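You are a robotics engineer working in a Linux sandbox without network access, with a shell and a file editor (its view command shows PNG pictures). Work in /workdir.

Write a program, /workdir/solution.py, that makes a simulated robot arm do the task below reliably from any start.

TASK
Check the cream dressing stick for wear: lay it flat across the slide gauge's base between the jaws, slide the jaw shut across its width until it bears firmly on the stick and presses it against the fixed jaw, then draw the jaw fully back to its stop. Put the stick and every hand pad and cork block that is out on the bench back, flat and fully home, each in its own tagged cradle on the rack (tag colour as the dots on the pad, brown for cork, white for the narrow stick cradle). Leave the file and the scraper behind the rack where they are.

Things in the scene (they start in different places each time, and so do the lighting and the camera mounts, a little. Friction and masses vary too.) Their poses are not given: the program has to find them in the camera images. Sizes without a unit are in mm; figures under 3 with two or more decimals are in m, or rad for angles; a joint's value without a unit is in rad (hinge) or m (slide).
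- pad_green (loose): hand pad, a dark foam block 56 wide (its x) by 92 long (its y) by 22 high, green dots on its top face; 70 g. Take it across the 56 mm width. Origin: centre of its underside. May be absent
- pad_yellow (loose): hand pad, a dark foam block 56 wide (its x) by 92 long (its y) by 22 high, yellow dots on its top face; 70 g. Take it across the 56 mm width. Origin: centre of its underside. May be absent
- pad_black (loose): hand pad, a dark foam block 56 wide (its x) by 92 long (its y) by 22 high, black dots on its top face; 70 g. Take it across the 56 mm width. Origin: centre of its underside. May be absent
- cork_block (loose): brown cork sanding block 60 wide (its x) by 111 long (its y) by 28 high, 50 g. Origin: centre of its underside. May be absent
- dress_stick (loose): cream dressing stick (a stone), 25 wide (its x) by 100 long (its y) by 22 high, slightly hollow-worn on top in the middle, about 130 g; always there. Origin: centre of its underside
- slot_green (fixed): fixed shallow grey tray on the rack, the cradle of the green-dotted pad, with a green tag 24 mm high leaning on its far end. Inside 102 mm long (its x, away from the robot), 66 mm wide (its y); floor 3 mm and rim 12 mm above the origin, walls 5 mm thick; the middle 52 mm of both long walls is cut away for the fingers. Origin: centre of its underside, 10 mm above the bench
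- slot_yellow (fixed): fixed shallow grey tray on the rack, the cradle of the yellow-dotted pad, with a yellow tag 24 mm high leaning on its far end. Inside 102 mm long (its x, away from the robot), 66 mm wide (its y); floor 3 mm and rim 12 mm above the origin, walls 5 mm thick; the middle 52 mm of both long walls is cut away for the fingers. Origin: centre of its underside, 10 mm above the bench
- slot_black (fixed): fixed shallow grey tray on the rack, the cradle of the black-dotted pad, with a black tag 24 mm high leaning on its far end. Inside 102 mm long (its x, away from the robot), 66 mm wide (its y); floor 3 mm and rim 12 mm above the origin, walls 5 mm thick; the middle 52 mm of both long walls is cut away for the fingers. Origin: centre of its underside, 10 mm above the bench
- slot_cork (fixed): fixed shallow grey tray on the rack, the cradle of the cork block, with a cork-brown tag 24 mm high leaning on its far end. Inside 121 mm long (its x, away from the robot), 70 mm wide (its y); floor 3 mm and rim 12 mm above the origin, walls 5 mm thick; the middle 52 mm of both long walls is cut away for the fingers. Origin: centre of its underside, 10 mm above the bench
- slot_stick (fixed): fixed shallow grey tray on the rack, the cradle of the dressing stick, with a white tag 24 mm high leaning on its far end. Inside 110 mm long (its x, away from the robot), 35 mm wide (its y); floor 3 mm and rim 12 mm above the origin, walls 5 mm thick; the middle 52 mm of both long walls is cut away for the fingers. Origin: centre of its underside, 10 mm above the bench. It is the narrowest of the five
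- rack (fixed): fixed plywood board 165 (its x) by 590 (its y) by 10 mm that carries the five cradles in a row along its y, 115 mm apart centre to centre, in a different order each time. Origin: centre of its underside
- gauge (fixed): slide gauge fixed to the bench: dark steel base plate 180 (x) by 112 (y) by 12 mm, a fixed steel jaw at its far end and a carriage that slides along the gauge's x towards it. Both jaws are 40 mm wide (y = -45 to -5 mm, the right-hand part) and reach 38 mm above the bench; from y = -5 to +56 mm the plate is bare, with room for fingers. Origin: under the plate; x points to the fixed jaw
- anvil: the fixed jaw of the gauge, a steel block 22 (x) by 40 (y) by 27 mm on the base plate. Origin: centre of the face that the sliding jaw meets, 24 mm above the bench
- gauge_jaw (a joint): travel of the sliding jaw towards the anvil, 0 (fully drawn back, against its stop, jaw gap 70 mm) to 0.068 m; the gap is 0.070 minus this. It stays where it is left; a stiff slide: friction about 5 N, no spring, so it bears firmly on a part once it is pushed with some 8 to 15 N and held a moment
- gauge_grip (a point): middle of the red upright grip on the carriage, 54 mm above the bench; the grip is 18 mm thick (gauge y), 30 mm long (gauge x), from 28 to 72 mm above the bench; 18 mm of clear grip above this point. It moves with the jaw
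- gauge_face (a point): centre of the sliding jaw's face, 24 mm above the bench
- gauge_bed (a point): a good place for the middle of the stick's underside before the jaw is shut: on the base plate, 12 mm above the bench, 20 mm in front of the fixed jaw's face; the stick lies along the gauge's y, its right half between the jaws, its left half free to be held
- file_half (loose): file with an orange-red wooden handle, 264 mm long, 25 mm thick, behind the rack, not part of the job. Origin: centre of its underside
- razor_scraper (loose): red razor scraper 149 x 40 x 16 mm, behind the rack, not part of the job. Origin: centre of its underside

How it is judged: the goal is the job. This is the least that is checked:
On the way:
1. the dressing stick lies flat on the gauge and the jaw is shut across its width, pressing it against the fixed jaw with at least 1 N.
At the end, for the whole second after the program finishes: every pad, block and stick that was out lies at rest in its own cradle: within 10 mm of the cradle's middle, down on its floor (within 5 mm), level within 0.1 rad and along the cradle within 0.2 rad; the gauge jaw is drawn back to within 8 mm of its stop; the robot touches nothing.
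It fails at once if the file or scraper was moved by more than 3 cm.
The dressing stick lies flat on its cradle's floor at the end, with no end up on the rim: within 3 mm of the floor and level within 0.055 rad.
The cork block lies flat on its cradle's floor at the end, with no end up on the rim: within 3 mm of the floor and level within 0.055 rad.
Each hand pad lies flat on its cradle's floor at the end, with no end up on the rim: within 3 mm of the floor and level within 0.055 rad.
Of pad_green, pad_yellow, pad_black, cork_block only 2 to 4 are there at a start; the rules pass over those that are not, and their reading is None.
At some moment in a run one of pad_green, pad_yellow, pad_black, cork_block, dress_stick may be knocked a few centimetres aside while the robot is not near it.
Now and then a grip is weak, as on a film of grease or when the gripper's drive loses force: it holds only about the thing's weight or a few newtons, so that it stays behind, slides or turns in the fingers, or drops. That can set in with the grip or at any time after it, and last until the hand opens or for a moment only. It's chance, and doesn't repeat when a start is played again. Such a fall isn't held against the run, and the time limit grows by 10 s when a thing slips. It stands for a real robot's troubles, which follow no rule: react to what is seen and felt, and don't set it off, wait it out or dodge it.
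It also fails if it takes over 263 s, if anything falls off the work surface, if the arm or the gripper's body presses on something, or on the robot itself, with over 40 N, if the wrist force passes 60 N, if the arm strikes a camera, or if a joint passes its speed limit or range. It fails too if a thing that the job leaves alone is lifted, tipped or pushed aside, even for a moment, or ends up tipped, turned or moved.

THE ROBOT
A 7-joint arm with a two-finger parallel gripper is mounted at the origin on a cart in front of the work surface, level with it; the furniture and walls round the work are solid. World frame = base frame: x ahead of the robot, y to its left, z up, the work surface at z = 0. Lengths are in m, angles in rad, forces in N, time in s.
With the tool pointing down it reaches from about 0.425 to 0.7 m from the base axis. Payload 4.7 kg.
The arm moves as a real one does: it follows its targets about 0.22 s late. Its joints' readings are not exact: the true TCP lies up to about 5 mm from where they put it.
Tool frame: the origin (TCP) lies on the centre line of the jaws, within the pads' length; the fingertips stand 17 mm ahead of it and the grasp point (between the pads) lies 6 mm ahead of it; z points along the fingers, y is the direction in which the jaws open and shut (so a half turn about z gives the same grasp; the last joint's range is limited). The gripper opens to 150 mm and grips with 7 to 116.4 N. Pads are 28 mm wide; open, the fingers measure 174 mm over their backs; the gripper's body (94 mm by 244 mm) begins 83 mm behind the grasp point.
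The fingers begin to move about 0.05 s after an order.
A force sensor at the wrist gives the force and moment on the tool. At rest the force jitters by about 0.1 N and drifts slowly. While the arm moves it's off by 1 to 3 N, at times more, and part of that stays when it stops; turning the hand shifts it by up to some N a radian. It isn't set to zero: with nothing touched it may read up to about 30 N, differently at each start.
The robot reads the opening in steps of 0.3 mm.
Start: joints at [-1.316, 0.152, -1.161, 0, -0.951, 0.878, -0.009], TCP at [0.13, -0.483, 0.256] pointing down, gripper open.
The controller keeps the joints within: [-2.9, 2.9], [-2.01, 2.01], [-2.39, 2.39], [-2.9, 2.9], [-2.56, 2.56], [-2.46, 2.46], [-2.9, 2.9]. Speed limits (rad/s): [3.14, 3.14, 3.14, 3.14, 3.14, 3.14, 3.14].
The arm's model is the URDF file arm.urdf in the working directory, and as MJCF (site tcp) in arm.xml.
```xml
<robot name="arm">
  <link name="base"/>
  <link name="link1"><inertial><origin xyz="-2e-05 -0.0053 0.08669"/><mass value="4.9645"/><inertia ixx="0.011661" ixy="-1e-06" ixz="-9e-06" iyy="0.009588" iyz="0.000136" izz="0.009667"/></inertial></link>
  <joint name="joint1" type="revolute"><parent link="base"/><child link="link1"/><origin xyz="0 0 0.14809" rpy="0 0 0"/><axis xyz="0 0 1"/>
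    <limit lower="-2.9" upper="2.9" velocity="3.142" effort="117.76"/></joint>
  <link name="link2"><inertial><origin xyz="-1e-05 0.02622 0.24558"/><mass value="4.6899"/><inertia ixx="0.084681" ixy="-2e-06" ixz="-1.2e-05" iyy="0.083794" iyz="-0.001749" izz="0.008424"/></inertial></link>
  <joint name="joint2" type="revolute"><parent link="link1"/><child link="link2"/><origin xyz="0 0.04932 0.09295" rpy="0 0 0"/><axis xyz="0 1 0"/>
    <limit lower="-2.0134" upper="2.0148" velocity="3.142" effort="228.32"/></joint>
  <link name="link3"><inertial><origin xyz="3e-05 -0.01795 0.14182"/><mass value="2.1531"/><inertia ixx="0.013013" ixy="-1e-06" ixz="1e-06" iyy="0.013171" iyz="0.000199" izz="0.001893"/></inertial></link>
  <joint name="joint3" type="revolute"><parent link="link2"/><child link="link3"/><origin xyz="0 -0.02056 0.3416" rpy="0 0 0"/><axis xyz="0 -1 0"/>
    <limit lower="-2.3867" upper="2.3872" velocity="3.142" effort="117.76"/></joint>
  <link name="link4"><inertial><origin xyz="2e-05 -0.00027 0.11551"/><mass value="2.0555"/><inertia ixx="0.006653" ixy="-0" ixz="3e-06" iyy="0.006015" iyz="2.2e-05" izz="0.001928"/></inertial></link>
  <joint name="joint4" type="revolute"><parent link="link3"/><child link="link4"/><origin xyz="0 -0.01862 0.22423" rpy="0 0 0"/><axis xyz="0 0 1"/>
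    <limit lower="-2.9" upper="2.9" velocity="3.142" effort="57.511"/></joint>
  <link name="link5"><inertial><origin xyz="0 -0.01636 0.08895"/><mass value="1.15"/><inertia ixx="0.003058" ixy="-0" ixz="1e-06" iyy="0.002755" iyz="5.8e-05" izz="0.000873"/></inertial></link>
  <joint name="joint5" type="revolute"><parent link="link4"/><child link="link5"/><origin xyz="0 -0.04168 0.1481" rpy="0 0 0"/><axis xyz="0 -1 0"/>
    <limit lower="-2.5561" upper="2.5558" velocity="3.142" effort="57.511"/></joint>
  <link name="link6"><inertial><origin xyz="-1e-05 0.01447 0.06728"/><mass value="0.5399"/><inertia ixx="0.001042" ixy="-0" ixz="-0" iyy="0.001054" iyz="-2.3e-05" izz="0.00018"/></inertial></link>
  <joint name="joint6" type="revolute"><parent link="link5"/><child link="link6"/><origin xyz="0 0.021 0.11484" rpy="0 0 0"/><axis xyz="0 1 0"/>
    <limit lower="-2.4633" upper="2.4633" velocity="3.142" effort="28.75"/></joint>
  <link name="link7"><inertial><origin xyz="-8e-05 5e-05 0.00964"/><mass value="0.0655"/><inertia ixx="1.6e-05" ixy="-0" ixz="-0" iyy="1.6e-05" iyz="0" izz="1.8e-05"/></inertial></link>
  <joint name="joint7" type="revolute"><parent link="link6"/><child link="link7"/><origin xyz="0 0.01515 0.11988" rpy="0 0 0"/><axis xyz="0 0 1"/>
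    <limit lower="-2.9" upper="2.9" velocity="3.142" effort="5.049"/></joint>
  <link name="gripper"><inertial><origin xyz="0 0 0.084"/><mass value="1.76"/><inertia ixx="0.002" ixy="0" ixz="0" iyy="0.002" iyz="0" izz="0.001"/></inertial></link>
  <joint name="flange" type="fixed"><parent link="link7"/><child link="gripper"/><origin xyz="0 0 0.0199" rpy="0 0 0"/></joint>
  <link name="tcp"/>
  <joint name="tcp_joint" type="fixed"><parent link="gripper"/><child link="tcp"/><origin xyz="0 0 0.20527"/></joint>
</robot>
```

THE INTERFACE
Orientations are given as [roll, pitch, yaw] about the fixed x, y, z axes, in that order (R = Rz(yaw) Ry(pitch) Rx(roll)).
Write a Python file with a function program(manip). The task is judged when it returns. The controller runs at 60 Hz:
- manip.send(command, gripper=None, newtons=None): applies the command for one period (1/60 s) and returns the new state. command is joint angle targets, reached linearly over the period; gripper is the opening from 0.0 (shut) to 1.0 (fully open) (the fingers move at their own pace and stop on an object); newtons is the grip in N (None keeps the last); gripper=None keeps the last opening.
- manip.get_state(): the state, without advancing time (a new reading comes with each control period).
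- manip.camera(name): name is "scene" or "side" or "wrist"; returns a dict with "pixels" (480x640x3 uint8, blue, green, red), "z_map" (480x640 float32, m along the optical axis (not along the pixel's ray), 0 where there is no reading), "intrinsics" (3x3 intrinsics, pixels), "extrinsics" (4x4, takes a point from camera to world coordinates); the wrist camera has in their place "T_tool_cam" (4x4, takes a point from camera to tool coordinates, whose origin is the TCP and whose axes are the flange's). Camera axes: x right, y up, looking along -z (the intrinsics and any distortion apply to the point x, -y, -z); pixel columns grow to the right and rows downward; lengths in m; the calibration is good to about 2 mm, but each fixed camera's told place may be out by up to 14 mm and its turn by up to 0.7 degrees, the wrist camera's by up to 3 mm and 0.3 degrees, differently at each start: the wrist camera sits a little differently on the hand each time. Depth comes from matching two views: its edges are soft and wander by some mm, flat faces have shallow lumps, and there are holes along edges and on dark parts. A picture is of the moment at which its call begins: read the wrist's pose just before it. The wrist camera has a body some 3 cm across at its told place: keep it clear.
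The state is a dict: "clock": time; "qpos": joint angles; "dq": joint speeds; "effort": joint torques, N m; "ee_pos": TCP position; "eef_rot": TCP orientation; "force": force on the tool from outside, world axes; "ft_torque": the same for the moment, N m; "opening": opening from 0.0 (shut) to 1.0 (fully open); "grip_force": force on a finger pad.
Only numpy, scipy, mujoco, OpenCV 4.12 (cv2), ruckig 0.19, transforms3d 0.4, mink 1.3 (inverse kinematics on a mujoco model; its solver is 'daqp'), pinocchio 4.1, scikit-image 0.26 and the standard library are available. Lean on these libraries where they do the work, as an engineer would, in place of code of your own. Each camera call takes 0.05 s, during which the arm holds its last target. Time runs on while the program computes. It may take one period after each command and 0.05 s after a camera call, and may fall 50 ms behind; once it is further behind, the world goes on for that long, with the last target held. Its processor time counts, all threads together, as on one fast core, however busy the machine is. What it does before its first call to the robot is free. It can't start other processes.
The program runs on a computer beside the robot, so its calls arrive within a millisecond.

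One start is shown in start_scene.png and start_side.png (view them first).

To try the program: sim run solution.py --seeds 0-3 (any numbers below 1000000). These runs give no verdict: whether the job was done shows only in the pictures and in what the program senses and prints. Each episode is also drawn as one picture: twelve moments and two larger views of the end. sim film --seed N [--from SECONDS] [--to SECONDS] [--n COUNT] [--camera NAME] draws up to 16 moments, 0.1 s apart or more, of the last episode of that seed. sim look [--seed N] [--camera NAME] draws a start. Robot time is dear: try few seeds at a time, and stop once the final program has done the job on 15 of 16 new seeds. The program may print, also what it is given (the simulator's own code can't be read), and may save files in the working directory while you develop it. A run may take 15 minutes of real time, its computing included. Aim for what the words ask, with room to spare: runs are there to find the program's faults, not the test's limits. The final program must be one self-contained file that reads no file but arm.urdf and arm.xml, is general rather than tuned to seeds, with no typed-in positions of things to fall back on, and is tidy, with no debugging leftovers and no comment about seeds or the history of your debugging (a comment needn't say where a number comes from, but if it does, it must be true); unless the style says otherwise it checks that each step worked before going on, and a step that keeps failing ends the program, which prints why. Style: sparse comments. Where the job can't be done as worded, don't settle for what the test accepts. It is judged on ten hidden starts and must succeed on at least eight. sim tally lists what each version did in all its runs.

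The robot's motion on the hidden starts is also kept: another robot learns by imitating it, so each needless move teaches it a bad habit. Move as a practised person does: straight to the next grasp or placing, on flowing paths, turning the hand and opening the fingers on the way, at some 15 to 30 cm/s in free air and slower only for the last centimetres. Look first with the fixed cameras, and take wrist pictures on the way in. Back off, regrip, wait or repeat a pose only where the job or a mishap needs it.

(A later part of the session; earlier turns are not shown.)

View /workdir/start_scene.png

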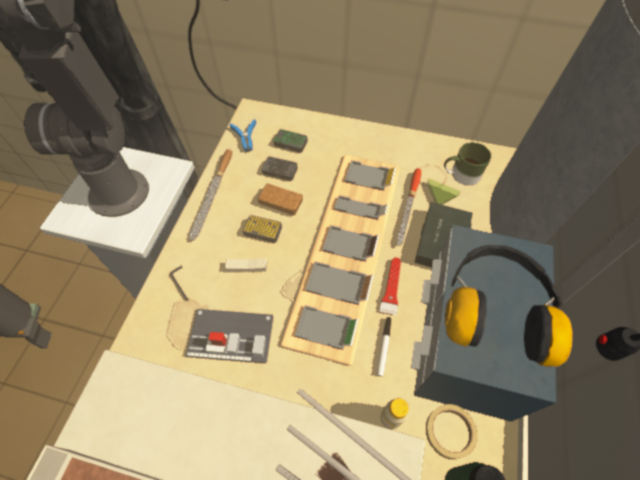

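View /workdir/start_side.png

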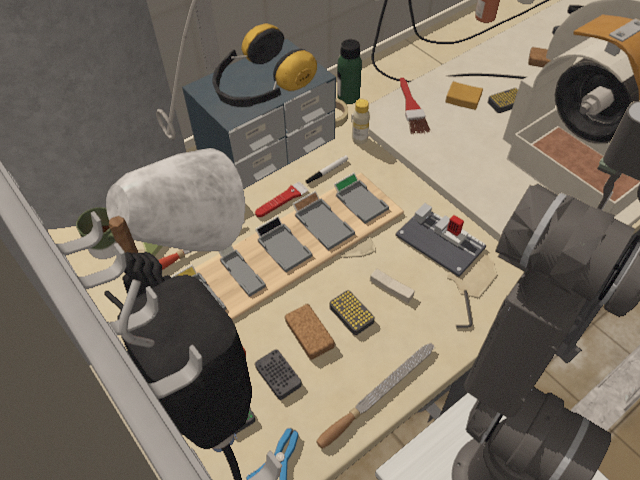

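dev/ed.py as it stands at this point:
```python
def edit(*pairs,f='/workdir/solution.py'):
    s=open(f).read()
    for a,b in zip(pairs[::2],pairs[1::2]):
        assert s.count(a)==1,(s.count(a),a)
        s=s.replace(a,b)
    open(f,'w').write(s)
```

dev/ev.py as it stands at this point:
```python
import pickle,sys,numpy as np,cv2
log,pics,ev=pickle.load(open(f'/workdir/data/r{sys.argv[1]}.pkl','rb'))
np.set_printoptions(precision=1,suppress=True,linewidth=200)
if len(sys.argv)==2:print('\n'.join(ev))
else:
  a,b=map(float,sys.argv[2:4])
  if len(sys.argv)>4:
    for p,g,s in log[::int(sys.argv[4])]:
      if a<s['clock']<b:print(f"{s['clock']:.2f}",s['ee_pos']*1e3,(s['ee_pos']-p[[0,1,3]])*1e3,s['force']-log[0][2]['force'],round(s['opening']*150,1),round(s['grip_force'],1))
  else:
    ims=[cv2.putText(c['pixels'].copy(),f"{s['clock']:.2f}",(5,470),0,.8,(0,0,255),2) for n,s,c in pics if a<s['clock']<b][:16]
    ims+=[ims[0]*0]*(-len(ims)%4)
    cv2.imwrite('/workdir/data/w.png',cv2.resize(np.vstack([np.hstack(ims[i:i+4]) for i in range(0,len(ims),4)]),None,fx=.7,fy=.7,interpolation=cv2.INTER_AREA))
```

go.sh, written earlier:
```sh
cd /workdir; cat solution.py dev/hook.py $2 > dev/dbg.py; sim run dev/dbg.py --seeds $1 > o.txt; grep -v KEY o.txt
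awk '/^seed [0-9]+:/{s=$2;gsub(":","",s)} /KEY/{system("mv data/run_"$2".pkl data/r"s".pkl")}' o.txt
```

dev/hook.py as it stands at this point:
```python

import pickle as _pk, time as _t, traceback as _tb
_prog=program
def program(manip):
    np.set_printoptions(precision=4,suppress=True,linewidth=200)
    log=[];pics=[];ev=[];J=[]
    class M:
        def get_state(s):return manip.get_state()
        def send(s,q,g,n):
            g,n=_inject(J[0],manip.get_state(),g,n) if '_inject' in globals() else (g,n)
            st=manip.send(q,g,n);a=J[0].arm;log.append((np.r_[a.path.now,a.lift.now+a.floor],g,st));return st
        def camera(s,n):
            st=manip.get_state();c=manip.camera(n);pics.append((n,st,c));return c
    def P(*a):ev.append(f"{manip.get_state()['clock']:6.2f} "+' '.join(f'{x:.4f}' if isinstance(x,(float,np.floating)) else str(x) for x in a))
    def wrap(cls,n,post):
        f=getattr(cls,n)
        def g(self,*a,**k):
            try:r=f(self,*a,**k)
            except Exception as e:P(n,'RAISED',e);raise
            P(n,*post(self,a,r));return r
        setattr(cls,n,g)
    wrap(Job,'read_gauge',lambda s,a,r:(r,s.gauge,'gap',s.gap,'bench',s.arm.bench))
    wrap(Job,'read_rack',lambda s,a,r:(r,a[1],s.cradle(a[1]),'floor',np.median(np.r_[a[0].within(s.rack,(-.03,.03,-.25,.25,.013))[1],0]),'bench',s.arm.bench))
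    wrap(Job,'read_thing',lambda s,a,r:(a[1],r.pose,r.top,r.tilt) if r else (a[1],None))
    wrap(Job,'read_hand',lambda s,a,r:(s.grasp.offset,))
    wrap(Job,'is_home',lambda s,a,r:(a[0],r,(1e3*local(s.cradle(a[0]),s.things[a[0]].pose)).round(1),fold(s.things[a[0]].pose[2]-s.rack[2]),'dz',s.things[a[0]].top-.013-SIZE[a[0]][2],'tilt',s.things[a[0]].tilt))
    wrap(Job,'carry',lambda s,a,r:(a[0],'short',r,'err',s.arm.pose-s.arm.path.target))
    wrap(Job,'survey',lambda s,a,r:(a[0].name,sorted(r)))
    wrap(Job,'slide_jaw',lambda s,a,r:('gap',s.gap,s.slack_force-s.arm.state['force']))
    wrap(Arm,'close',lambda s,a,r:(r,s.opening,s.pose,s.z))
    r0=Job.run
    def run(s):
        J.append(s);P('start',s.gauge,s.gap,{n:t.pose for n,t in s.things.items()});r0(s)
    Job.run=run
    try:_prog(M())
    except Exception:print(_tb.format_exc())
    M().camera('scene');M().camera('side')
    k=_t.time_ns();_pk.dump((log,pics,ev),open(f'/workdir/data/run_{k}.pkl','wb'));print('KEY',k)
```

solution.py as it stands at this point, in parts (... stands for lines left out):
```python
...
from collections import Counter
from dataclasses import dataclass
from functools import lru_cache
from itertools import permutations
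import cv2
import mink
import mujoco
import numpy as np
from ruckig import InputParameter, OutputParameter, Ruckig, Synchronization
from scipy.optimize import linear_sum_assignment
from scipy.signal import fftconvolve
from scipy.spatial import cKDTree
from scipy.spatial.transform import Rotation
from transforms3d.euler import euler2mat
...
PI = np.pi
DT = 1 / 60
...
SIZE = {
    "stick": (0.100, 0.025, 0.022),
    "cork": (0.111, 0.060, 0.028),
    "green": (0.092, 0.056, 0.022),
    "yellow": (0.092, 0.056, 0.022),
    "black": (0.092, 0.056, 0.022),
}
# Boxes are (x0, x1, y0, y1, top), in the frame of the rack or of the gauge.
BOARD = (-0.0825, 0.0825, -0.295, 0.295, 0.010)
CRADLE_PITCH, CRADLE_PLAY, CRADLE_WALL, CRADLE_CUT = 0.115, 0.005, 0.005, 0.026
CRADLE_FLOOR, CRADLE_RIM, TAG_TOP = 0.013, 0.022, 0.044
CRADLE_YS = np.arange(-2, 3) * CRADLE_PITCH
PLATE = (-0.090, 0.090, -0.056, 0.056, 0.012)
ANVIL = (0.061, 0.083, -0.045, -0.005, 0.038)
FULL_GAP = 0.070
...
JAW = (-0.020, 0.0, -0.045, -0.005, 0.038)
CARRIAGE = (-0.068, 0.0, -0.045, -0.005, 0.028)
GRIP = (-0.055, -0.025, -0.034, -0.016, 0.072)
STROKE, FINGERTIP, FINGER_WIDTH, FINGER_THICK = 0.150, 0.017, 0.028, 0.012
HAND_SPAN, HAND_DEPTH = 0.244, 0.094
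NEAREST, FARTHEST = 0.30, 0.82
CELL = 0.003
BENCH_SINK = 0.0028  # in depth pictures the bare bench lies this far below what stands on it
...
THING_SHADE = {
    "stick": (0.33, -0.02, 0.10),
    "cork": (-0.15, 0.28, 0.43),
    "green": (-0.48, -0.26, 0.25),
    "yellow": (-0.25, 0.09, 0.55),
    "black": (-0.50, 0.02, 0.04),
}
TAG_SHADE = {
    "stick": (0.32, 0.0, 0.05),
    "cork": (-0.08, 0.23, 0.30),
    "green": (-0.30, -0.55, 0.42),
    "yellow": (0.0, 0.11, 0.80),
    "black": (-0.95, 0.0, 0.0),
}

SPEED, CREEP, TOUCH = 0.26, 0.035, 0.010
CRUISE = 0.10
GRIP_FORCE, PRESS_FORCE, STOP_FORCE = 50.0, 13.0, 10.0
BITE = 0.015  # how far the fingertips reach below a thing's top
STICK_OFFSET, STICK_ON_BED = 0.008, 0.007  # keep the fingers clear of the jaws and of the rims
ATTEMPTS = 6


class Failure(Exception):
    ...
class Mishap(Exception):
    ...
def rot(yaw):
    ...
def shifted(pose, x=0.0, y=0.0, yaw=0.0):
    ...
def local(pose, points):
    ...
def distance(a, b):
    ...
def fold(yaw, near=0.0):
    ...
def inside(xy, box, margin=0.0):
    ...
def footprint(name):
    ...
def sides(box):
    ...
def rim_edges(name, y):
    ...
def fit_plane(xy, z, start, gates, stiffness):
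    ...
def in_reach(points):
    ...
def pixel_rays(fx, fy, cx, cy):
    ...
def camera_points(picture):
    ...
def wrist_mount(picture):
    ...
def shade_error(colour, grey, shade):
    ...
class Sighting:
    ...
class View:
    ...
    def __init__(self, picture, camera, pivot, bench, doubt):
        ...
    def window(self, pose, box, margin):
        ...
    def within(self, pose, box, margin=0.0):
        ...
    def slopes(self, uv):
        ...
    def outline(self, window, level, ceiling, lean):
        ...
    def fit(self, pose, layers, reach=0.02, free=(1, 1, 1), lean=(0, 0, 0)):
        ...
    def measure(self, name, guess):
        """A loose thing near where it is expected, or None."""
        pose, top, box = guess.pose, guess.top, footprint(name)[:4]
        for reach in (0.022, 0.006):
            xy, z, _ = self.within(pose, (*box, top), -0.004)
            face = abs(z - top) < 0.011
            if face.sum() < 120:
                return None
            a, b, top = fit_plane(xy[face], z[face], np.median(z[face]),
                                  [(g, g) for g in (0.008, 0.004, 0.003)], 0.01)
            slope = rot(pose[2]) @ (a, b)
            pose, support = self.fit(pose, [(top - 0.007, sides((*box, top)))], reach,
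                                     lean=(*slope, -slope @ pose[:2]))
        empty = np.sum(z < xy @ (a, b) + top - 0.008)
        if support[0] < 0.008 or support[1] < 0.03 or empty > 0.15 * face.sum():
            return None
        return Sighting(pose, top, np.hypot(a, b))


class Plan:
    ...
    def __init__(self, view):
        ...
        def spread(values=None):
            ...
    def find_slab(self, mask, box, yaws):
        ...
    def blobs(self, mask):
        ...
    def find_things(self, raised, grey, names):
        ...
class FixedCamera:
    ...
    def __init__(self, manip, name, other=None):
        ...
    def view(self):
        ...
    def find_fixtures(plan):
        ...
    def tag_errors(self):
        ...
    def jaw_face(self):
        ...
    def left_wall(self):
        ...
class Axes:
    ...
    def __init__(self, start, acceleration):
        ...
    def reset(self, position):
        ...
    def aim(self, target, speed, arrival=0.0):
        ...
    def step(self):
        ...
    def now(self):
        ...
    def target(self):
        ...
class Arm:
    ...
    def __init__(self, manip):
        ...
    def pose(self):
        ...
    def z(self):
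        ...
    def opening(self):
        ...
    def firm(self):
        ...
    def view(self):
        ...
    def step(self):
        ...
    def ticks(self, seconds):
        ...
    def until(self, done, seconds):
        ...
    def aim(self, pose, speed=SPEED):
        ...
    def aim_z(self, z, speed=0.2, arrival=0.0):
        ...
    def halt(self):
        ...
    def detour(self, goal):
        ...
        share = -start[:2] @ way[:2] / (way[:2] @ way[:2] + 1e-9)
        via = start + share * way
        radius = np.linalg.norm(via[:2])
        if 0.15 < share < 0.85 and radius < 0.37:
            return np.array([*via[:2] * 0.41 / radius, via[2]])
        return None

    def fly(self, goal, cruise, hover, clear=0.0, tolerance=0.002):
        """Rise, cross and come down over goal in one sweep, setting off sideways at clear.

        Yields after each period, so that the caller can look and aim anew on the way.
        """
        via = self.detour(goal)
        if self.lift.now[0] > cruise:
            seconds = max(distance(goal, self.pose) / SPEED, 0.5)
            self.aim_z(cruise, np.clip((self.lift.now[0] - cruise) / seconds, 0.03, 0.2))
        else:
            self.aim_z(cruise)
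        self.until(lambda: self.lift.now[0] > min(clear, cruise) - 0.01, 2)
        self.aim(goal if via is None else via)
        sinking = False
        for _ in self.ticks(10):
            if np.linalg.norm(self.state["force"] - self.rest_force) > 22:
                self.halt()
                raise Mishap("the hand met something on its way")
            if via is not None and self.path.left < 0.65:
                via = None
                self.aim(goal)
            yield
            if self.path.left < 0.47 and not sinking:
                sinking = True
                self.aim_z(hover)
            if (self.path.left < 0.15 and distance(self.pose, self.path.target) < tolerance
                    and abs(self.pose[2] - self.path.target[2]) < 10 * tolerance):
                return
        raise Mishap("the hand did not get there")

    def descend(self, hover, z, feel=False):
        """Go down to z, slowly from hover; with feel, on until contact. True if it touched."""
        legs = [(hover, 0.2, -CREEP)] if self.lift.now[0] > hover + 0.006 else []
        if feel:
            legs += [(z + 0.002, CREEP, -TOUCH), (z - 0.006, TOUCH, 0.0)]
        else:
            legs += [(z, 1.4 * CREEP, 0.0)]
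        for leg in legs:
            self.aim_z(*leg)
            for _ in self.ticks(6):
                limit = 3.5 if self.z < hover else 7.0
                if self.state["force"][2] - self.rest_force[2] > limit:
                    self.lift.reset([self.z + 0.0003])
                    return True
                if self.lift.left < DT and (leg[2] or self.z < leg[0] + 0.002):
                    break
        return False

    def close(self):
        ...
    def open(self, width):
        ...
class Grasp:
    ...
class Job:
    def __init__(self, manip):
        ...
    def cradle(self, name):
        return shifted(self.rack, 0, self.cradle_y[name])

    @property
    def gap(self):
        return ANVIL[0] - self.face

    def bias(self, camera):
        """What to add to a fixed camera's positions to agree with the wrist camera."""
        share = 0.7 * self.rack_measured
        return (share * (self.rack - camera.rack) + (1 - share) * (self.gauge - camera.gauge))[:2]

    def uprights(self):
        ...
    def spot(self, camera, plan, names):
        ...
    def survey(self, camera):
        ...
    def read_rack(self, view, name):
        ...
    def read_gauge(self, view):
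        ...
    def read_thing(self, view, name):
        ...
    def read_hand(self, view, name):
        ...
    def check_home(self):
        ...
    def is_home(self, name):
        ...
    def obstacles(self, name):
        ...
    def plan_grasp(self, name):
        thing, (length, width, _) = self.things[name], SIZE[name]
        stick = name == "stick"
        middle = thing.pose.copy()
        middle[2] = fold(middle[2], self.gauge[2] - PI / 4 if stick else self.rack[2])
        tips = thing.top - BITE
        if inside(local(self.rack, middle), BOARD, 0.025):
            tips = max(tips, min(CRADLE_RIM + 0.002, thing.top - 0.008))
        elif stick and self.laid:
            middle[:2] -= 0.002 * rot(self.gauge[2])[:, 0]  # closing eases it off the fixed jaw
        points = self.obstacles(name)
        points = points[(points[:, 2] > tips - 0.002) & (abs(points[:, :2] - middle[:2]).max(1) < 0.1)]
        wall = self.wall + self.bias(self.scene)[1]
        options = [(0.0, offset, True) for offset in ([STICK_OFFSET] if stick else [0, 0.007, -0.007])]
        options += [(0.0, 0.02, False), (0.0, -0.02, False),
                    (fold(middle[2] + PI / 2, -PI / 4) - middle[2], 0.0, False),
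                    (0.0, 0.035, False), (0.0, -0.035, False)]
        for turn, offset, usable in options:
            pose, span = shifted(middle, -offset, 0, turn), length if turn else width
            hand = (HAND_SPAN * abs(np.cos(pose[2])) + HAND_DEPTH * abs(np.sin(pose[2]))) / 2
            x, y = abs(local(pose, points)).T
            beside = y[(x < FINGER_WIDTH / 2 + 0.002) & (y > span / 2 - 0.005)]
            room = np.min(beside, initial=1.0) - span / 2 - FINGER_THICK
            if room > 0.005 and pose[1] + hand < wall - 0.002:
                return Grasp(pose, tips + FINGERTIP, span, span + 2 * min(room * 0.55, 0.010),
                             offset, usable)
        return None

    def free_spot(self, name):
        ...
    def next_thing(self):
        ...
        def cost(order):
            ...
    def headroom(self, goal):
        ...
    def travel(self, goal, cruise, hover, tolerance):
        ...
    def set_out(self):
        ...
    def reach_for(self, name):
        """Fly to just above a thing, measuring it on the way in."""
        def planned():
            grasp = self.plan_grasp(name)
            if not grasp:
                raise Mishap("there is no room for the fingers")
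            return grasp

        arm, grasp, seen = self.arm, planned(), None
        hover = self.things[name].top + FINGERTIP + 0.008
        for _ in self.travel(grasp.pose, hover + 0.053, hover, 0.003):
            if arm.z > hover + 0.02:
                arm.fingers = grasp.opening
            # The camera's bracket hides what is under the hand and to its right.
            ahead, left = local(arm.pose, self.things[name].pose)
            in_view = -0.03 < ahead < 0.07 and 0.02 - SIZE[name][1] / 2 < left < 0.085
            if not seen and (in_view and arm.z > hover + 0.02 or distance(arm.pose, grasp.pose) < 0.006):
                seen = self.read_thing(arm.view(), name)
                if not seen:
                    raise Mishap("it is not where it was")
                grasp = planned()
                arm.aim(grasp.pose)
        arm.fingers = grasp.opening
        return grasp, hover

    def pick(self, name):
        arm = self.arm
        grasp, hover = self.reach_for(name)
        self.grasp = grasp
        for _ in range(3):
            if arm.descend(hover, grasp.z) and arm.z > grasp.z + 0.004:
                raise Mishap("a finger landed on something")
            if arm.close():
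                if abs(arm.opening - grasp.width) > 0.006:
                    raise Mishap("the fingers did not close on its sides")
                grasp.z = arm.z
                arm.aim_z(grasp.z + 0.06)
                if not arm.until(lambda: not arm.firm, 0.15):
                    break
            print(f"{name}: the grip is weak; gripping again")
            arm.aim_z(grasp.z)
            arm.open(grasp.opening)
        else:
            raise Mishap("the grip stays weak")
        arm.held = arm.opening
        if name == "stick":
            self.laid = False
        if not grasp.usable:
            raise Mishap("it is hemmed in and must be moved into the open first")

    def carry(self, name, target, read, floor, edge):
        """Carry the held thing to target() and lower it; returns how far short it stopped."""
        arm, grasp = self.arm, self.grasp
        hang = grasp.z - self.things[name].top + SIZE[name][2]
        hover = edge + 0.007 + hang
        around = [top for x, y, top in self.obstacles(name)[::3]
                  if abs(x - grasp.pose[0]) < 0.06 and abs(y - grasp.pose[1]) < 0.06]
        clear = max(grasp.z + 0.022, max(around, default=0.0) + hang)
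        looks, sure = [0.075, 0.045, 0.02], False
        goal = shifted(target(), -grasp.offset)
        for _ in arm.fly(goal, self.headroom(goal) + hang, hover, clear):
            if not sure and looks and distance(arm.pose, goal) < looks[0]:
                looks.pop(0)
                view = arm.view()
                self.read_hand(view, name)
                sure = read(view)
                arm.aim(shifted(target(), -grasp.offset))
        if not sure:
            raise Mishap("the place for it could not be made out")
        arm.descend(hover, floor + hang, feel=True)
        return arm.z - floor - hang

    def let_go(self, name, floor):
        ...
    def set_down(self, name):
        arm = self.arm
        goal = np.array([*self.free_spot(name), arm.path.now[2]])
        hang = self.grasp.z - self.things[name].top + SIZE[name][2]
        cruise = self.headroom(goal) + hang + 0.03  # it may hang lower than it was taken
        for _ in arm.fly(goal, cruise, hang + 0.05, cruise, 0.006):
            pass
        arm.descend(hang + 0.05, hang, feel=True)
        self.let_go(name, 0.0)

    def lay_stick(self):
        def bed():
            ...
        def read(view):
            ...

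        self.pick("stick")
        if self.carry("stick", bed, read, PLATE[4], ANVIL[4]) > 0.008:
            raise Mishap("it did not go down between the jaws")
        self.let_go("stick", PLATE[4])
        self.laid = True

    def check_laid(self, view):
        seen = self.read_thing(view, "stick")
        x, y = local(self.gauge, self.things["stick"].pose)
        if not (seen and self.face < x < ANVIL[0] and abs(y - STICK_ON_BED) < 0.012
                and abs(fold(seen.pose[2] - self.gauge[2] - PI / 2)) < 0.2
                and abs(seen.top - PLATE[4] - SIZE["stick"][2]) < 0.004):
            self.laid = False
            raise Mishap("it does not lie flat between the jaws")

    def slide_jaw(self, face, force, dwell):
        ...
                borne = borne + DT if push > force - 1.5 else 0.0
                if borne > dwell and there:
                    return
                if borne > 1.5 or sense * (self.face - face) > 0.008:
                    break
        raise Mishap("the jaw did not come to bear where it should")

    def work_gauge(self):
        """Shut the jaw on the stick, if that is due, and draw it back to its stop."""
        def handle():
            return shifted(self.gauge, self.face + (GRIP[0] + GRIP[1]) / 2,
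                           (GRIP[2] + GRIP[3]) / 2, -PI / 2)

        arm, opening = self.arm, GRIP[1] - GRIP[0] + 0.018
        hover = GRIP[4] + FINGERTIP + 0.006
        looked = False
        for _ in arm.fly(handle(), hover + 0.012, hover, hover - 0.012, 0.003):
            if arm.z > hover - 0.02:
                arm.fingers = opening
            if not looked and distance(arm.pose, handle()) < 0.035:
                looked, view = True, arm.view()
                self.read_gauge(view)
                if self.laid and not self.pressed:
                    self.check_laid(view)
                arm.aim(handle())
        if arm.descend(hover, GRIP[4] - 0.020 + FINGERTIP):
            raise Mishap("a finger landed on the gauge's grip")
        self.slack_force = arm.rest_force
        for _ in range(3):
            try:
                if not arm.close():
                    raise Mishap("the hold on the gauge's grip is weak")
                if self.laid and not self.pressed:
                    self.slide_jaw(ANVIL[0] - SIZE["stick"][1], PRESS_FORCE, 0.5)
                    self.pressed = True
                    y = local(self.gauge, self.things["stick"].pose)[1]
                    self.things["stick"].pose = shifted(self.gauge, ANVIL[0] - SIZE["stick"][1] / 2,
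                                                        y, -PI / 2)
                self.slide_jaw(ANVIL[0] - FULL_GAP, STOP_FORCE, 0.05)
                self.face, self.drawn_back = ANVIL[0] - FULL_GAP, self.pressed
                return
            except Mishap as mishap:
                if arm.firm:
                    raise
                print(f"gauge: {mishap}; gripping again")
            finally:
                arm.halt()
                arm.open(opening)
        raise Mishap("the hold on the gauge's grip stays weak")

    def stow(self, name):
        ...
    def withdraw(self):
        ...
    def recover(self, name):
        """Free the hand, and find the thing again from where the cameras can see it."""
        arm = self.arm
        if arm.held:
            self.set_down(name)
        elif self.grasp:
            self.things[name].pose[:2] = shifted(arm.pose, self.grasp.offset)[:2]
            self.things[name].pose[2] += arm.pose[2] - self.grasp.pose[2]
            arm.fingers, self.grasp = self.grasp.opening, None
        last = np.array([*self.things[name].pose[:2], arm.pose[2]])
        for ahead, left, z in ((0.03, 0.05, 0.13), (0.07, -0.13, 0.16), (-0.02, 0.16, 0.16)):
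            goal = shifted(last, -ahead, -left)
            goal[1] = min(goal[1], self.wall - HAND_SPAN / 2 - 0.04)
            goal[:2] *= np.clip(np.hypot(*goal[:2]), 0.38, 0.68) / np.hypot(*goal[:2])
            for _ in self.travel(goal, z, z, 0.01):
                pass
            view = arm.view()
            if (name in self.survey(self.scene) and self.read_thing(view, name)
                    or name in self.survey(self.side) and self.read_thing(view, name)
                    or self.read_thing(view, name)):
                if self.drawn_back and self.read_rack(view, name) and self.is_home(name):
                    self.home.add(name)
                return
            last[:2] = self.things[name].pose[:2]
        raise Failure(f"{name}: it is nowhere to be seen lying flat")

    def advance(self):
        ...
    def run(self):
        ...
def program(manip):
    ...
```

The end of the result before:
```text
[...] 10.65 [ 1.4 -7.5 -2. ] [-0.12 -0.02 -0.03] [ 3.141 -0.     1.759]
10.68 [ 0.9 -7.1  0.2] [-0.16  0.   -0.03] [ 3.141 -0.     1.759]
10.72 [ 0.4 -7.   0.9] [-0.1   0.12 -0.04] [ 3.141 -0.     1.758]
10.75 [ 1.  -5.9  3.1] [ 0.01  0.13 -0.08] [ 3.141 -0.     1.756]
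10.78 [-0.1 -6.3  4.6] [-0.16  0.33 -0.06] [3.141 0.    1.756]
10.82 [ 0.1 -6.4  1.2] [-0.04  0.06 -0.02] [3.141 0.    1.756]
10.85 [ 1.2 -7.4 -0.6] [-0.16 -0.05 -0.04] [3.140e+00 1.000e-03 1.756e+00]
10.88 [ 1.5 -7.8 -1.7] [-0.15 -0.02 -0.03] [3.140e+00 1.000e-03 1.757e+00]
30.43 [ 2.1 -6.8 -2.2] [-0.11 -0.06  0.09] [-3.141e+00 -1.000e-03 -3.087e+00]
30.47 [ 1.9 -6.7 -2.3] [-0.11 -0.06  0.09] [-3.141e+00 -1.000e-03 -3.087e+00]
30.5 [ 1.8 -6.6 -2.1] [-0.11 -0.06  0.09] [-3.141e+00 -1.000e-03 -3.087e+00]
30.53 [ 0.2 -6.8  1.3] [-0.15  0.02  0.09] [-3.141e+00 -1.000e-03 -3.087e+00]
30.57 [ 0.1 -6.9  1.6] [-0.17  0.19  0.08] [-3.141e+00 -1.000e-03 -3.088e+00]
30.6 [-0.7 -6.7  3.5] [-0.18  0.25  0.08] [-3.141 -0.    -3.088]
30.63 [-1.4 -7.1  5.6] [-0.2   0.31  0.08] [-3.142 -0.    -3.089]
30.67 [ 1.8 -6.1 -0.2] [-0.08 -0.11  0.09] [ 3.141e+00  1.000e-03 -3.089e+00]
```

```bash
cd /workdir; cat > dev/vw.py <<'E'
import sys,pickle; sys.path.insert(0,'.')
from solution import *
np.set_printoptions(precision=4,suppress=True,linewidth=200)
def wv(seed,t):
    log,pics,ev=pickle.load(open(f'data/r{seed}.pkl','rb'));M=wrist_mount(pics[0][2])
    n,s,c=min([p for p in pics if p[0]=='wrist'],key=lambda p:abs(p[1]['clock']-t))
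    T=np.eye(4);T[:3,:3]=euler2mat(*s['eef_rot']);T[:3,3]=s['ee_pos'];return View(c,T@M,s['ee_pos'],-.002,.008)
E
PYTHONPATH=dev python3 - <<'E'
from vw import *
v=wv(1,3.68);xy,z,_=v.within(np.array([.402,.2926,.128]),footprint('stick'),-.004)
print([(x,round(float(np.median(z[abs(xy[:,0]*1e3-x)<3]))*1e3,1)) for x in range(-45,46,5)])
E
```

```text
Traceback (most recent call last):
  File "<stdin>", line 1, in <module>
  File "/workdir/dev/vw.py", line 2, in <module>
    from solution import *
  File "/workdir/solution.py", line 10, in <module>
    import cv2
ModuleNotFoundError: No module named 'cv2'
```

```bash
cd /workdir; python3 - <<'E'
import sys;sys.path.insert(0,'dev')
from vw import *
v=wv(1,3.68);xy,z,_=v.within(np.array([.402,.2926,.128]),footprint('stick'),-.004)
print([(x,round(float(np.median(z[abs(xy[:,0]*1e3-x)<3]))*1e3,1)) for x in range(-45,46,5)])
E
```

```text
[(-45, 21.3), (-40, 20.9), (-35, 20.5), (-30, 20.1), (-25, 19.7), (-20, 19.7), (-15, 19.4), (-10, 19.0), (-5, 18.8), (0, 18.6), (5, 18.3), (10, 18.6), (15, 19.0), (20, 19.5), (25, 20.1), (30, 20.5), (35, 20.8), (40, 20.9), (45, 21.0)]
```

```bash
cd /workdir; python3 - <<'E'
import sys;sys.path.insert(0,'dev')
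from ed import edit
s=open('solution.py').read()
old_slide=s[s.index("    def check_laid("):s.index("    def work_gauge(")]
old_reach=s[s.index("        arm, grasp, seen = self.arm, planned(), None"):s.index("    def pick(")]
edit('''# Boxes are''','''STICK_HOLLOW = 0.003
# Boxes are''',
'''            face = abs(z - top) < 0.011
''','''            if name == "stick":
                z = z + STICK_HOLLOW * (1 - abs(xy[:, 0]) / box[1])
            face = abs(z - top) < 0.011
''',
"if support[0] < 0.008 or support[1] < 0.03","if support[0] < 0.006 or support[1] < 0.03",
'''                sinking = True
                self.aim_z(hover)
''','''                sinking = True
                self.aim_z(hover, np.clip((cruise - hover) / 0.7, CREEP, 0.2))
''',
"clear=0.0, tolerance=0.002)","clear=0.0, tolerance=0.003)",
old_reach,'''        arm, grasp, seen = self.arm, planned(), None
        hover = self.things[name].top + FINGERTIP + 0.008
        # The camera's bracket hides what is under the hand and to its right.
        looks = [0.031 - grasp.width / 2, 0.056 - grasp.width / 2]

        def viewpoint():
            return shifted(grasp.pose, 0, -max(looks[0] + 0.004, 0))

        for _ in self.travel(viewpoint(), hover + 0.053, hover, 0.0035):
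            if arm.z > hover + 0.02:
                arm.fingers = grasp.opening
            if seen:
                continue
            ahead, left = local(arm.pose, grasp.pose)
            in_view = -0.025 < ahead < 0.07 and looks[0] < left < 0.085 and arm.z > hover + 0.02
            if in_view or distance(arm.pose, viewpoint()) < 0.004:
                seen = self.read_thing(arm.view(), name)
                looks.pop(0)
                if not seen:
                    if not looks:
                        raise Mishap("it is not where it was")
                    self.survey(self.scene)
                grasp = planned()
                arm.aim(grasp.pose if seen else viewpoint())
        arm.fingers = grasp.opening
        return grasp, hover

''',
old_slide,'''    def is_laid(self):
        stick = self.things["stick"]
        x, y = local(self.gauge, stick.pose)
        return (self.face < x < ANVIL[0] and abs(y - STICK_ON_BED) < 0.012
                and abs(fold(stick.pose[2] - self.gauge[2] - PI / 2)) < 0.2
                and abs(stick.top - PLATE[4] - SIZE["stick"][2]) < 0.004)

    def slide_jaw(self, face, force, dwell, slack):
        """Slide the held jaw until it bears with force, its face at about the given x."""
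        arm, grip = self.arm, GRIP[1] - GRIP[0]
        lead = self.face - local(self.gauge, arm.pose)[0]
        sense = 1 if face > ANVIL[0] - FULL_GAP else -1
        way = np.array([*rot(self.gauge[2])[:, 0] * sense, 0.0])
        travel = sense * (face - lead - local(self.gauge, arm.path.now)[0]) + ARM_GIVE
        arm.aim(arm.path.now + way * travel, 0.07)
        feeling, borne, felt = False, 0.0, np.zeros(3)
        for _ in arm.ticks(8):
            self.face = local(self.gauge, arm.pose)[0] + lead
            if not arm.firm or abs(arm.opening - grip) > 0.004:
                return False
            felt += 0.4 * (arm.state["force"] - slack - felt)
            push, beyond = -felt @ way, sense * (self.face - face)
            arm.lift.reset(arm.lift.now + 0.0003 * felt[2] * DT)  # do not lean on the slide
            if push > 24:
                arm.halt()
            feeling = feeling or arm.path.left < 0.1 or push > 24
            if feeling:
                rate = np.clip(0.0016 * (force + 2 - push), -0.02, 0.015)
                arm.path.reset(arm.path.now + way * rate * DT)
                borne = borne + DT if push > force - 0.5 * (borne > 0) else 0.0
                if borne > dwell and beyond > -0.005:
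                    return True
                if borne > 1.5 or beyond > 0.009:
                    break
        raise Mishap("the jaw did not come to bear where it should")

    def check_wear(self, slack):
        """Press the stick, if that is due, and draw the jaw back. False if the hold gave way."""
        width = SIZE["stick"][1]
        if self.laid and not self.pressed:
            if not self.slide_jaw(ANVIL[0] - width, PRESS_FORCE, 0.5, slack):
                return False
            self.pressed, self.face = True, ANVIL[0] - width
            y = local(self.gauge, self.things["stick"].pose)[1]
            self.things["stick"].pose = shifted(self.gauge, ANVIL[0] - width / 2, y, -PI / 2)
        if not self.slide_jaw(ANVIL[0] - FULL_GAP, STOP_FORCE, 0.1, slack):
            return False
        self.face, self.drawn_back = ANVIL[0] - FULL_GAP, self.pressed
        return True

''',
s[s.index("        self.slack_force = arm.rest_force"):s.index("    def stow(")],
'''        slack = arm.rest_force
        for _ in range(3):
            try:
                if arm.close() and self.check_wear(slack):
                    return
                print("gauge: the hold on its grip is weak; gripping again")
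            finally:
                arm.halt()
                arm.until(lambda: np.linalg.norm(arm.state["force"] - slack) < 4, 0.25)
                arm.open(opening)
        raise Mishap("the hold on the gauge's grip stays weak")

''',
'''        """Shut the jaw on the stick, if that is due, and draw it back to its stop."""
''','',
'''handle()) < 0.035:''','''handle()) < 0.018:''',
'''                if self.laid and not self.pressed:
                    self.check_laid(view)
''','''                if self.laid and not (self.pressed or self.read_thing(view, "stick") and self.is_laid()):
                    raise Mishap("it does not lie flat between the jaws")
''',
"GRIP_FORCE, PRESS_FORCE, STOP_FORCE = 50.0, 13.0, 10.0","GRIP_FORCE, PRESS_FORCE, STOP_FORCE = 50.0, 12.0, 9.0\nARM_GIVE = 0.006  # how far the arm yields to the slide's friction",
'''                if self.drawn_back and self.read_rack(view, name) and self.is_home(name):
''','''                self.laid = self.is_laid()
                if self.drawn_back and self.read_rack(view, name) and self.is_home(name):
''',
'''        hang = grasp.z - self.things[name].top + SIZE[name][2]
        hover''','''        hang = grasp.z - self.underside(name)
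        hover''',
"hang = self.grasp.z - self.things[name].top + SIZE[name][2]","hang = self.grasp.z - self.underside(name)",
'''    def bias(self''','''    def underside(self, name):
        return max(self.things[name].top - SIZE[name][2], 0.0)

    def bias(self''',
"        tips = thing.top - BITE","        tips = self.underside(name) + SIZE[name][2] - BITE",
"legs += [(z + 0.002, CREEP","legs += [(z + 0.0015, CREEP")
edit("s.slack_force-s.arm.state['force']","r,a[3]-s.arm.state['force']",f='dev/hook.py')
E
bash dev/go.sh 0,2,6; for s in 0 2 6; do python3 dev/ev.py $s | grep -v -e read_hand.0; done
```

```text
seed 0: ran (54.69 s, 0.21 s of it while the program computed)
  peaks (forces smoothed over 0.04 s; joint_speed as a share of its limit): {'wrist_N': 27.78, 'joint_speed': 0.3}
  printed:
    cork: it slipped out of the fingers (28.1 s)
    cork: the grip is weak; gripping again
    Done: stick gauged, jaw drawn back; in their cradles: black, cork, stick, yellow
seed 2: ran (54.28 s, 0.07 s of it while the program computed)
  peaks (forces smoothed over 0.04 s; joint_speed as a share of its limit): {'wrist_N': 26.82, 'joint_speed': 0.43}
  printed:
    green: the grip is weak; gripping again
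    Done: stick gauged, jaw drawn back; in their cradles: black, cork, green, stick, yellow
seed 6: ran (39.63 s)
  peaks (forces smoothed over 0.04 s; joint_speed as a share of its limit): {'wrist_N': 26.94, 'joint_speed': 0.28}
  printed:
    Done: stick gauged, jaw drawn back; in their cradles: green, stick, yellow
seed 0 drawn, picture: /workdir/pics/film_15_0.png
seed 2 drawn, picture: /workdir/pics/film_15_2.png
seed 6 drawn, picture: /workdir/pics/film_15_6.png
3 run
  0.26 start [ 0.4459 -0.3076  0.0614] 0.0351 {'yellow': array([ 0.4146,  0.0866, -3.0987]), 'cork': array([0.4104, 0.1916, 3.0523]), 'black': array([ 0.4295, -0.1323,  3.0977]), 'stick': array([ 0.4141,  0.29  , -2.9798])}
  2.08 read_gauge True [ 0.4461 -0.3038  0.0575] gap 0.0395 bench -0.0012
  3.81 read_thing stick [ 0.4188  0.2849 -2.9475] 0.0213 0.0033
  5.54 close True 0.0248 [0.4111 0.2834 0.195 ] 0.0245
  8.38 read_gauge True [ 0.4471 -0.3048  0.0602] gap 0.0401 bench -0.0003
 10.51 carry stick short 0.0005 err [-0.     -0.0001 -0.0003]
 11.97 read_gauge True [ 0.4453 -0.3036  0.0576] gap 0.0396 bench -0.0011
 11.97 read_thing stick [ 0.4872 -0.2958 -1.4746] 0.0348 0.0088
 13.31 close True 0.0296 [ 0.4284 -0.3295 -1.513 ] 0.0695
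 15.28 slide_jaw gap 0.0252 True [13.384  -6.3026 -5.6991]
 16.74 slide_jaw gap 0.0705 True [-15.1708  -6.0403  17.0699]
 18.12 read_thing stick [ 0.4924 -0.295  -1.4795] 0.0347 0.0122
 19.91 close True 0.0248 [ 0.4905 -0.2874 -1.4799] 0.0372
 22.16 read_rack True stick [ 0.6621  0.1011 -0.0575] floor 0.0133 bench 0.0002
 23.88 carry stick short -0.0004 err [ 0.0001 -0.0001  0.0004]
 24.09 survey scene ['black', 'cork', 'yellow']
 25.31 read_rack True stick [ 0.6627  0.1014 -0.0558] floor 0.0124 bench 0.0000
 25.31 read_thing stick [ 0.6624  0.1017 -0.0564] 0.0350 0.0097
 25.31 is_home stick True [-0.4  0.3] -0.0006 dz -0.0000 tilt 0.0097
 25.98 read_thing cork [0.4128 0.1839 3.0688] 0.0282 0.0208
 27.52 close True 0.0602 [ 0.4129  0.1842 -0.073 ] 0.0307
 28.07 carry RAISED it slipped out of the fingers
 30.48 survey scene ['black', 'cork', 'stick', 'yellow']
 30.48 read_thing cork [0.411  0.1827 3.0736] 0.0279 0.0090
 30.48 read_rack False cork [ 0.6691  0.2162 -0.0558] floor 0.0000 bench -0.0001
 30.56 read_thing cork [0.4106 0.1821 3.0831] 0.0279 0.0065
 32.77 close True 0.0602 [ 0.4108  0.182  -0.0575] 0.0305
 34.26 close True 0.0602 [ 0.4108  0.1825 -0.0585] 0.0310
 35.86 read_rack True cork [ 0.6697  0.2163 -0.0529] floor 0.0125 bench 0.0004
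 37.64 carry cork short -0.0001 err [-0.      0.0002  0.0001]
 37.86 survey scene ['black', 'stick', 'yellow']
 39.08 read_rack True cork [ 0.6697  0.2163 -0.0508] floor 0.0139 bench 0.0003
 39.08 read_thing cork [ 0.6713  0.2165 -0.0412] 0.0407 0.0065
 39.08 is_home cork True [1.5 0.3] 0.0095 dz -0.0003 tilt 0.0065
 40.17 read_thing yellow [ 0.4152  0.0811 -3.0116] 0.0206 0.0050
 41.71 close True 0.0562 [0.4153 0.081  0.1302] 0.0245
 43.29 read_rack True yellow [ 0.6558 -0.0124 -0.0545] floor 0.0125 bench 0.0007
 44.91 carry yellow short -0.0006 err [ 0.     -0.0001  0.0002]
 45.12 survey scene ['black']
 46.34 read_rack True yellow [ 0.6548 -0.0127 -0.058 ] floor 0.0129 bench -0.0003
 46.34 read_thing yellow [ 0.6556 -0.0122 -0.0552] 0.0337 0.0040
 46.34 is_home yellow True [0.8 0.5] 0.0028 dz -0.0013 tilt 0.0040
 47.09 read_thing black [ 0.4296 -0.1347  3.1709] 0.0211 0.0065
 48.67 close True 0.0562 [ 0.4296 -0.1348  0.0287] 0.0245
 50.16 read_rack True black [ 0.6406 -0.2416 -0.0544] floor 0.0134 bench -0.0007
 51.59 carry black short 0.0029 err [-0.0004 -0.0011 -0.0022]
 53.12 read_rack True black [ 0.6403 -0.2419 -0.0539] floor 0.0134 bench -0.0007
 53.12 read_thing black [ 0.6395 -0.2424 -0.0572] 0.0338 0.0029
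 53.12 is_home black True [-0.7 -0.6] -0.0033 dz -0.0012 tilt 0.0029
 53.19 survey scene ['black', 'cork', 'stick', 'yellow']
  0.23 start [ 0.4343 -0.3098 -0.1572] 0.0481 {'stick': array([ 0.4137,  0.0938, -2.998 ]), 'black': array([ 0.4162, -0.0142, -3.1105]), 'green': array([0.4431, 0.3006, 3.095 ]), 'cork': array([ 0.3986, -0.1273,  3.0726]), 'yellow': array([ 0.4163,  0.1915, -3.0041])}
  1.96 read_gauge True [ 0.4354 -0.3112 -0.1605] gap 0.0518 bench -0.0020
  3.01 read_thing stick [ 0.4201  0.0862 -2.9975] 0.0219 0.0047
  4.78 close True 0.0248 [0.4123 0.0851 0.1442] 0.0245
  6.88 read_gauge True [ 0.4361 -0.3118 -0.1636] gap 0.0512 bench -0.0014
  9.01 carry stick short 0.0005 err [0.0001 0.0001 0.0001]
 10.53 read_gauge True [ 0.4345 -0.3111 -0.1663] gap 0.0503 bench -0.0020
 10.53 read_thing stick [ 0.4779 -0.3111 -1.7163] 0.0348 0.0104
 11.86 close True 0.0296 [ 0.4018 -0.3307 -1.7355] 0.0695
 13.59 slide_jaw gap 0.0247 True [13.3478 -6.4047 -7.1225]
 15.31 slide_jaw gap 0.0705 True [-9.7391  3.2923  9.6655]
 16.71 read_thing stick [ 0.4829 -0.3113 -1.7009] 0.0348 0.0057
 18.51 close True 0.0248 [ 0.4829 -0.3035 -1.7015] 0.0373
 20.04 read_rack True stick [ 0.6381 -0.2409 -0.049 ] floor 0.2148 bench -0.0018
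 21.96 carry stick short 0.0010 err [ 0.0001  0.0002 -0.    ]
 22.18 survey scene ['cork']
 23.39 read_rack True stick [ 0.6384 -0.2411 -0.0477] floor 0.0125 bench -0.0016
 23.39 read_thing stick [ 0.6382 -0.2401 -0.0475] 0.0353 0.0042
 23.39 is_home stick True [-0.2  1.1] 0.0002 dz 0.0003 tilt 0.0042
 24.02 read_thing cork [ 0.404  -0.135   3.1528] 0.0291 0.0148
 25.66 close True 0.0602 [ 0.4041 -0.1349  0.0114] 0.0315
 27.89 read_rack True cork [ 0.6636  0.2173 -0.0505] floor 0.0131 bench -0.0006
 29.66 carry cork short 0.0003 err [ 0.      0.0001 -0.0006]
 29.88 survey scene ['black', 'green', 'stick', 'yellow']
 31.11 read_rack True cork [ 0.6641  0.2176 -0.0524] floor 0.0131 bench -0.0004
 31.11 read_thing cork [ 0.6624  0.2181 -0.0611] 0.0407 0.0100
 31.11 is_home cork True [-1.8  0.4] -0.0087 dz -0.0003 tilt 0.0100
 31.64 read_thing green [0.4483 0.2921 3.1795] 0.0200 0.0176
 33.17 close True 0.0562 [0.4484 0.2922 0.0377] 0.0245
 34.67 close True 0.0562 [0.4487 0.292  0.038 ] 0.0251
 36.31 read_rack True green [ 0.6579  0.1026 -0.0538] floor 0.0137 bench -0.0006
 37.77 carry green short 0.0005 err [ 0.0001 -0.0001 -0.0005]
 37.99 survey scene ['black', 'stick', 'yellow']
 39.21 read_rack True green [ 0.6577  0.1024 -0.052 ] floor 0.0221 bench -0.0007
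 39.21 read_thing green [ 0.6569  0.1025 -0.0536] 0.0334 0.0037
 39.21 is_home green True [-0.8  0.1] -0.0017 dz -0.0016 tilt 0.0037
 39.83 read_thing yellow [ 0.4191  0.1853 -3.036 ] 0.0203 0.0011
 41.33 close True 0.0562 [0.419  0.1857 0.1054] 0.0244
 43.04 read_rack True yellow [ 0.6515 -0.0118 -0.0502] floor 0.0157 bench -0.0007
 44.61 carry yellow short 0.0003 err [ 0.0001 -0.0003  0.0002]
 44.83 survey scene ['black', 'stick']
 46.06 read_rack True yellow [ 0.6504 -0.0118 -0.0499] floor 0.0123 bench -0.0005
 46.06 read_thing yellow [ 0.6505 -0.0117 -0.0482] 0.0326 0.0041
 46.06 is_home yellow True [0.1 0.1] 0.0017 dz -0.0024 tilt 0.0041
 46.64 read_thing black [ 0.4225 -0.0215 -3.0358] 0.0209 0.0113
 48.19 close True 0.0562 [ 0.4225 -0.0218  0.1048] 0.0244
 49.73 read_rack True black [ 0.6446 -0.1265 -0.0499] floor 0.0164 bench -0.0013
 51.29 carry black short 0.0002 err [ 0.0002  0.     -0.    ]
 52.81 read_rack True black [ 0.6443 -0.1267 -0.0492] floor 0.0278 bench -0.0014
 52.81 read_thing black [ 0.6444 -0.1265 -0.0456] 0.0335 0.0030
 52.81 is_home black True [0.1 0.3] 0.0036 dz -0.0015 tilt 0.0030
 52.88 survey scene ['black', 'cork', 'green', 'stick', 'yellow']
  0.15 start [ 0.4411 -0.3158 -0.0531] 0.0329 {'stick': array([ 0.3965,  0.0901, -2.813 ]), 'green': array([ 0.3952, -0.0243,  3.0468]), 'yellow': array([ 0.4463,  0.1888, -3.1117])}
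  1.90 read_gauge True [ 0.4353 -0.3163 -0.0382] gap 0.0357 bench 0.0004
  2.88 read_thing stick [ 0.3976  0.0861 -2.807 ] 0.0219 0.0022
  4.68 close True 0.0248 [0.3902 0.0835 0.3346] 0.0244
  6.80 read_gauge True [ 0.4358 -0.3173 -0.0371] gap 0.0355 bench 0.0012
  9.03 carry stick short 0.0003 err [0.0001 0.0001 0.0001]
 10.47 read_gauge True [ 0.434  -0.3161 -0.0312] gap 0.0350 bench 0.0005
 10.47 read_thing stick [ 0.4776 -0.3121 -1.5587] 0.0350 0.0250
 11.82 close True 0.0296 [ 0.4195 -0.3404 -1.6021] 0.0695
 13.33 slide_jaw gap 0.0252 True [12.5761 -5.6645 -8.3559]
 14.98 slide_jaw gap 0.0706 True [-11.48    -1.1014   9.0145]
 16.38 read_thing stick [ 0.482  -0.3111 -1.5755] 0.0348 0.0077
 18.17 close True 0.0248 [ 0.4807 -0.3034 -1.5761] 0.0374
 20.08 read_rack True stick [ 0.6534 -0.0104 -0.0138] floor 0.1070 bench 0.0012
 21.78 carry stick short 0.0002 err [ 0.0001 -0.      0.0003]
 22.00 survey scene ['green', 'yellow']
 23.23 read_rack True stick [ 0.6528 -0.0098 -0.0123] floor 0.0101 bench 0.0022
 23.23 read_thing stick [ 0.6526 -0.0096 -0.0155] 0.0329 0.0127
 23.23 is_home stick True [-0.3  0.2] -0.0032 dz -0.0021 tilt 0.0127
 23.85 read_thing green [0.4063 0.0158 3.0688] 0.0210 0.0150
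 25.72 close True 0.0562 [ 0.4064  0.0159 -0.0731] 0.0244
 27.50 read_rack True green [ 0.6586  0.2197 -0.0158] floor 0.0126 bench 0.0019
 29.07 carry green short -0.0004 err [0.     0.0001 0.0001]
 29.28 survey scene ['stick', 'yellow']
 30.52 read_rack True green [ 0.6588  0.2197 -0.0139] floor 0.0127 bench 0.0019
 30.52 read_thing green [ 0.6583  0.2197 -0.0165] 0.0331 0.0050
 30.52 is_home green True [-0.5 -0.1] -0.0025 dz -0.0019 tilt 0.0050
 31.03 read_thing yellow [ 0.4488  0.1828 -3.02  ] 0.0205 0.0054
 32.73 close True 0.0559 [0.4489 0.1829 0.1217] 0.0245
 35.10 read_rack True yellow [ 0.6495 -0.2393 -0.0133] floor 0.0142 bench 0.0010
 36.63 carry yellow short 0.0010 err [0.0002 0.0001 0.0001]
 38.17 read_rack True yellow [ 0.6488 -0.2393 -0.0162] floor 0.0132 bench 0.0010
 38.17 read_thing yellow [ 0.6484 -0.2387 -0.0228] 0.0340 0.0017
 38.17 is_home yellow True [-0.4  0.6] -0.0066 dz -0.0010 tilt 0.0017
 38.23 survey scene ['green', 'stick', 'yellow']
```

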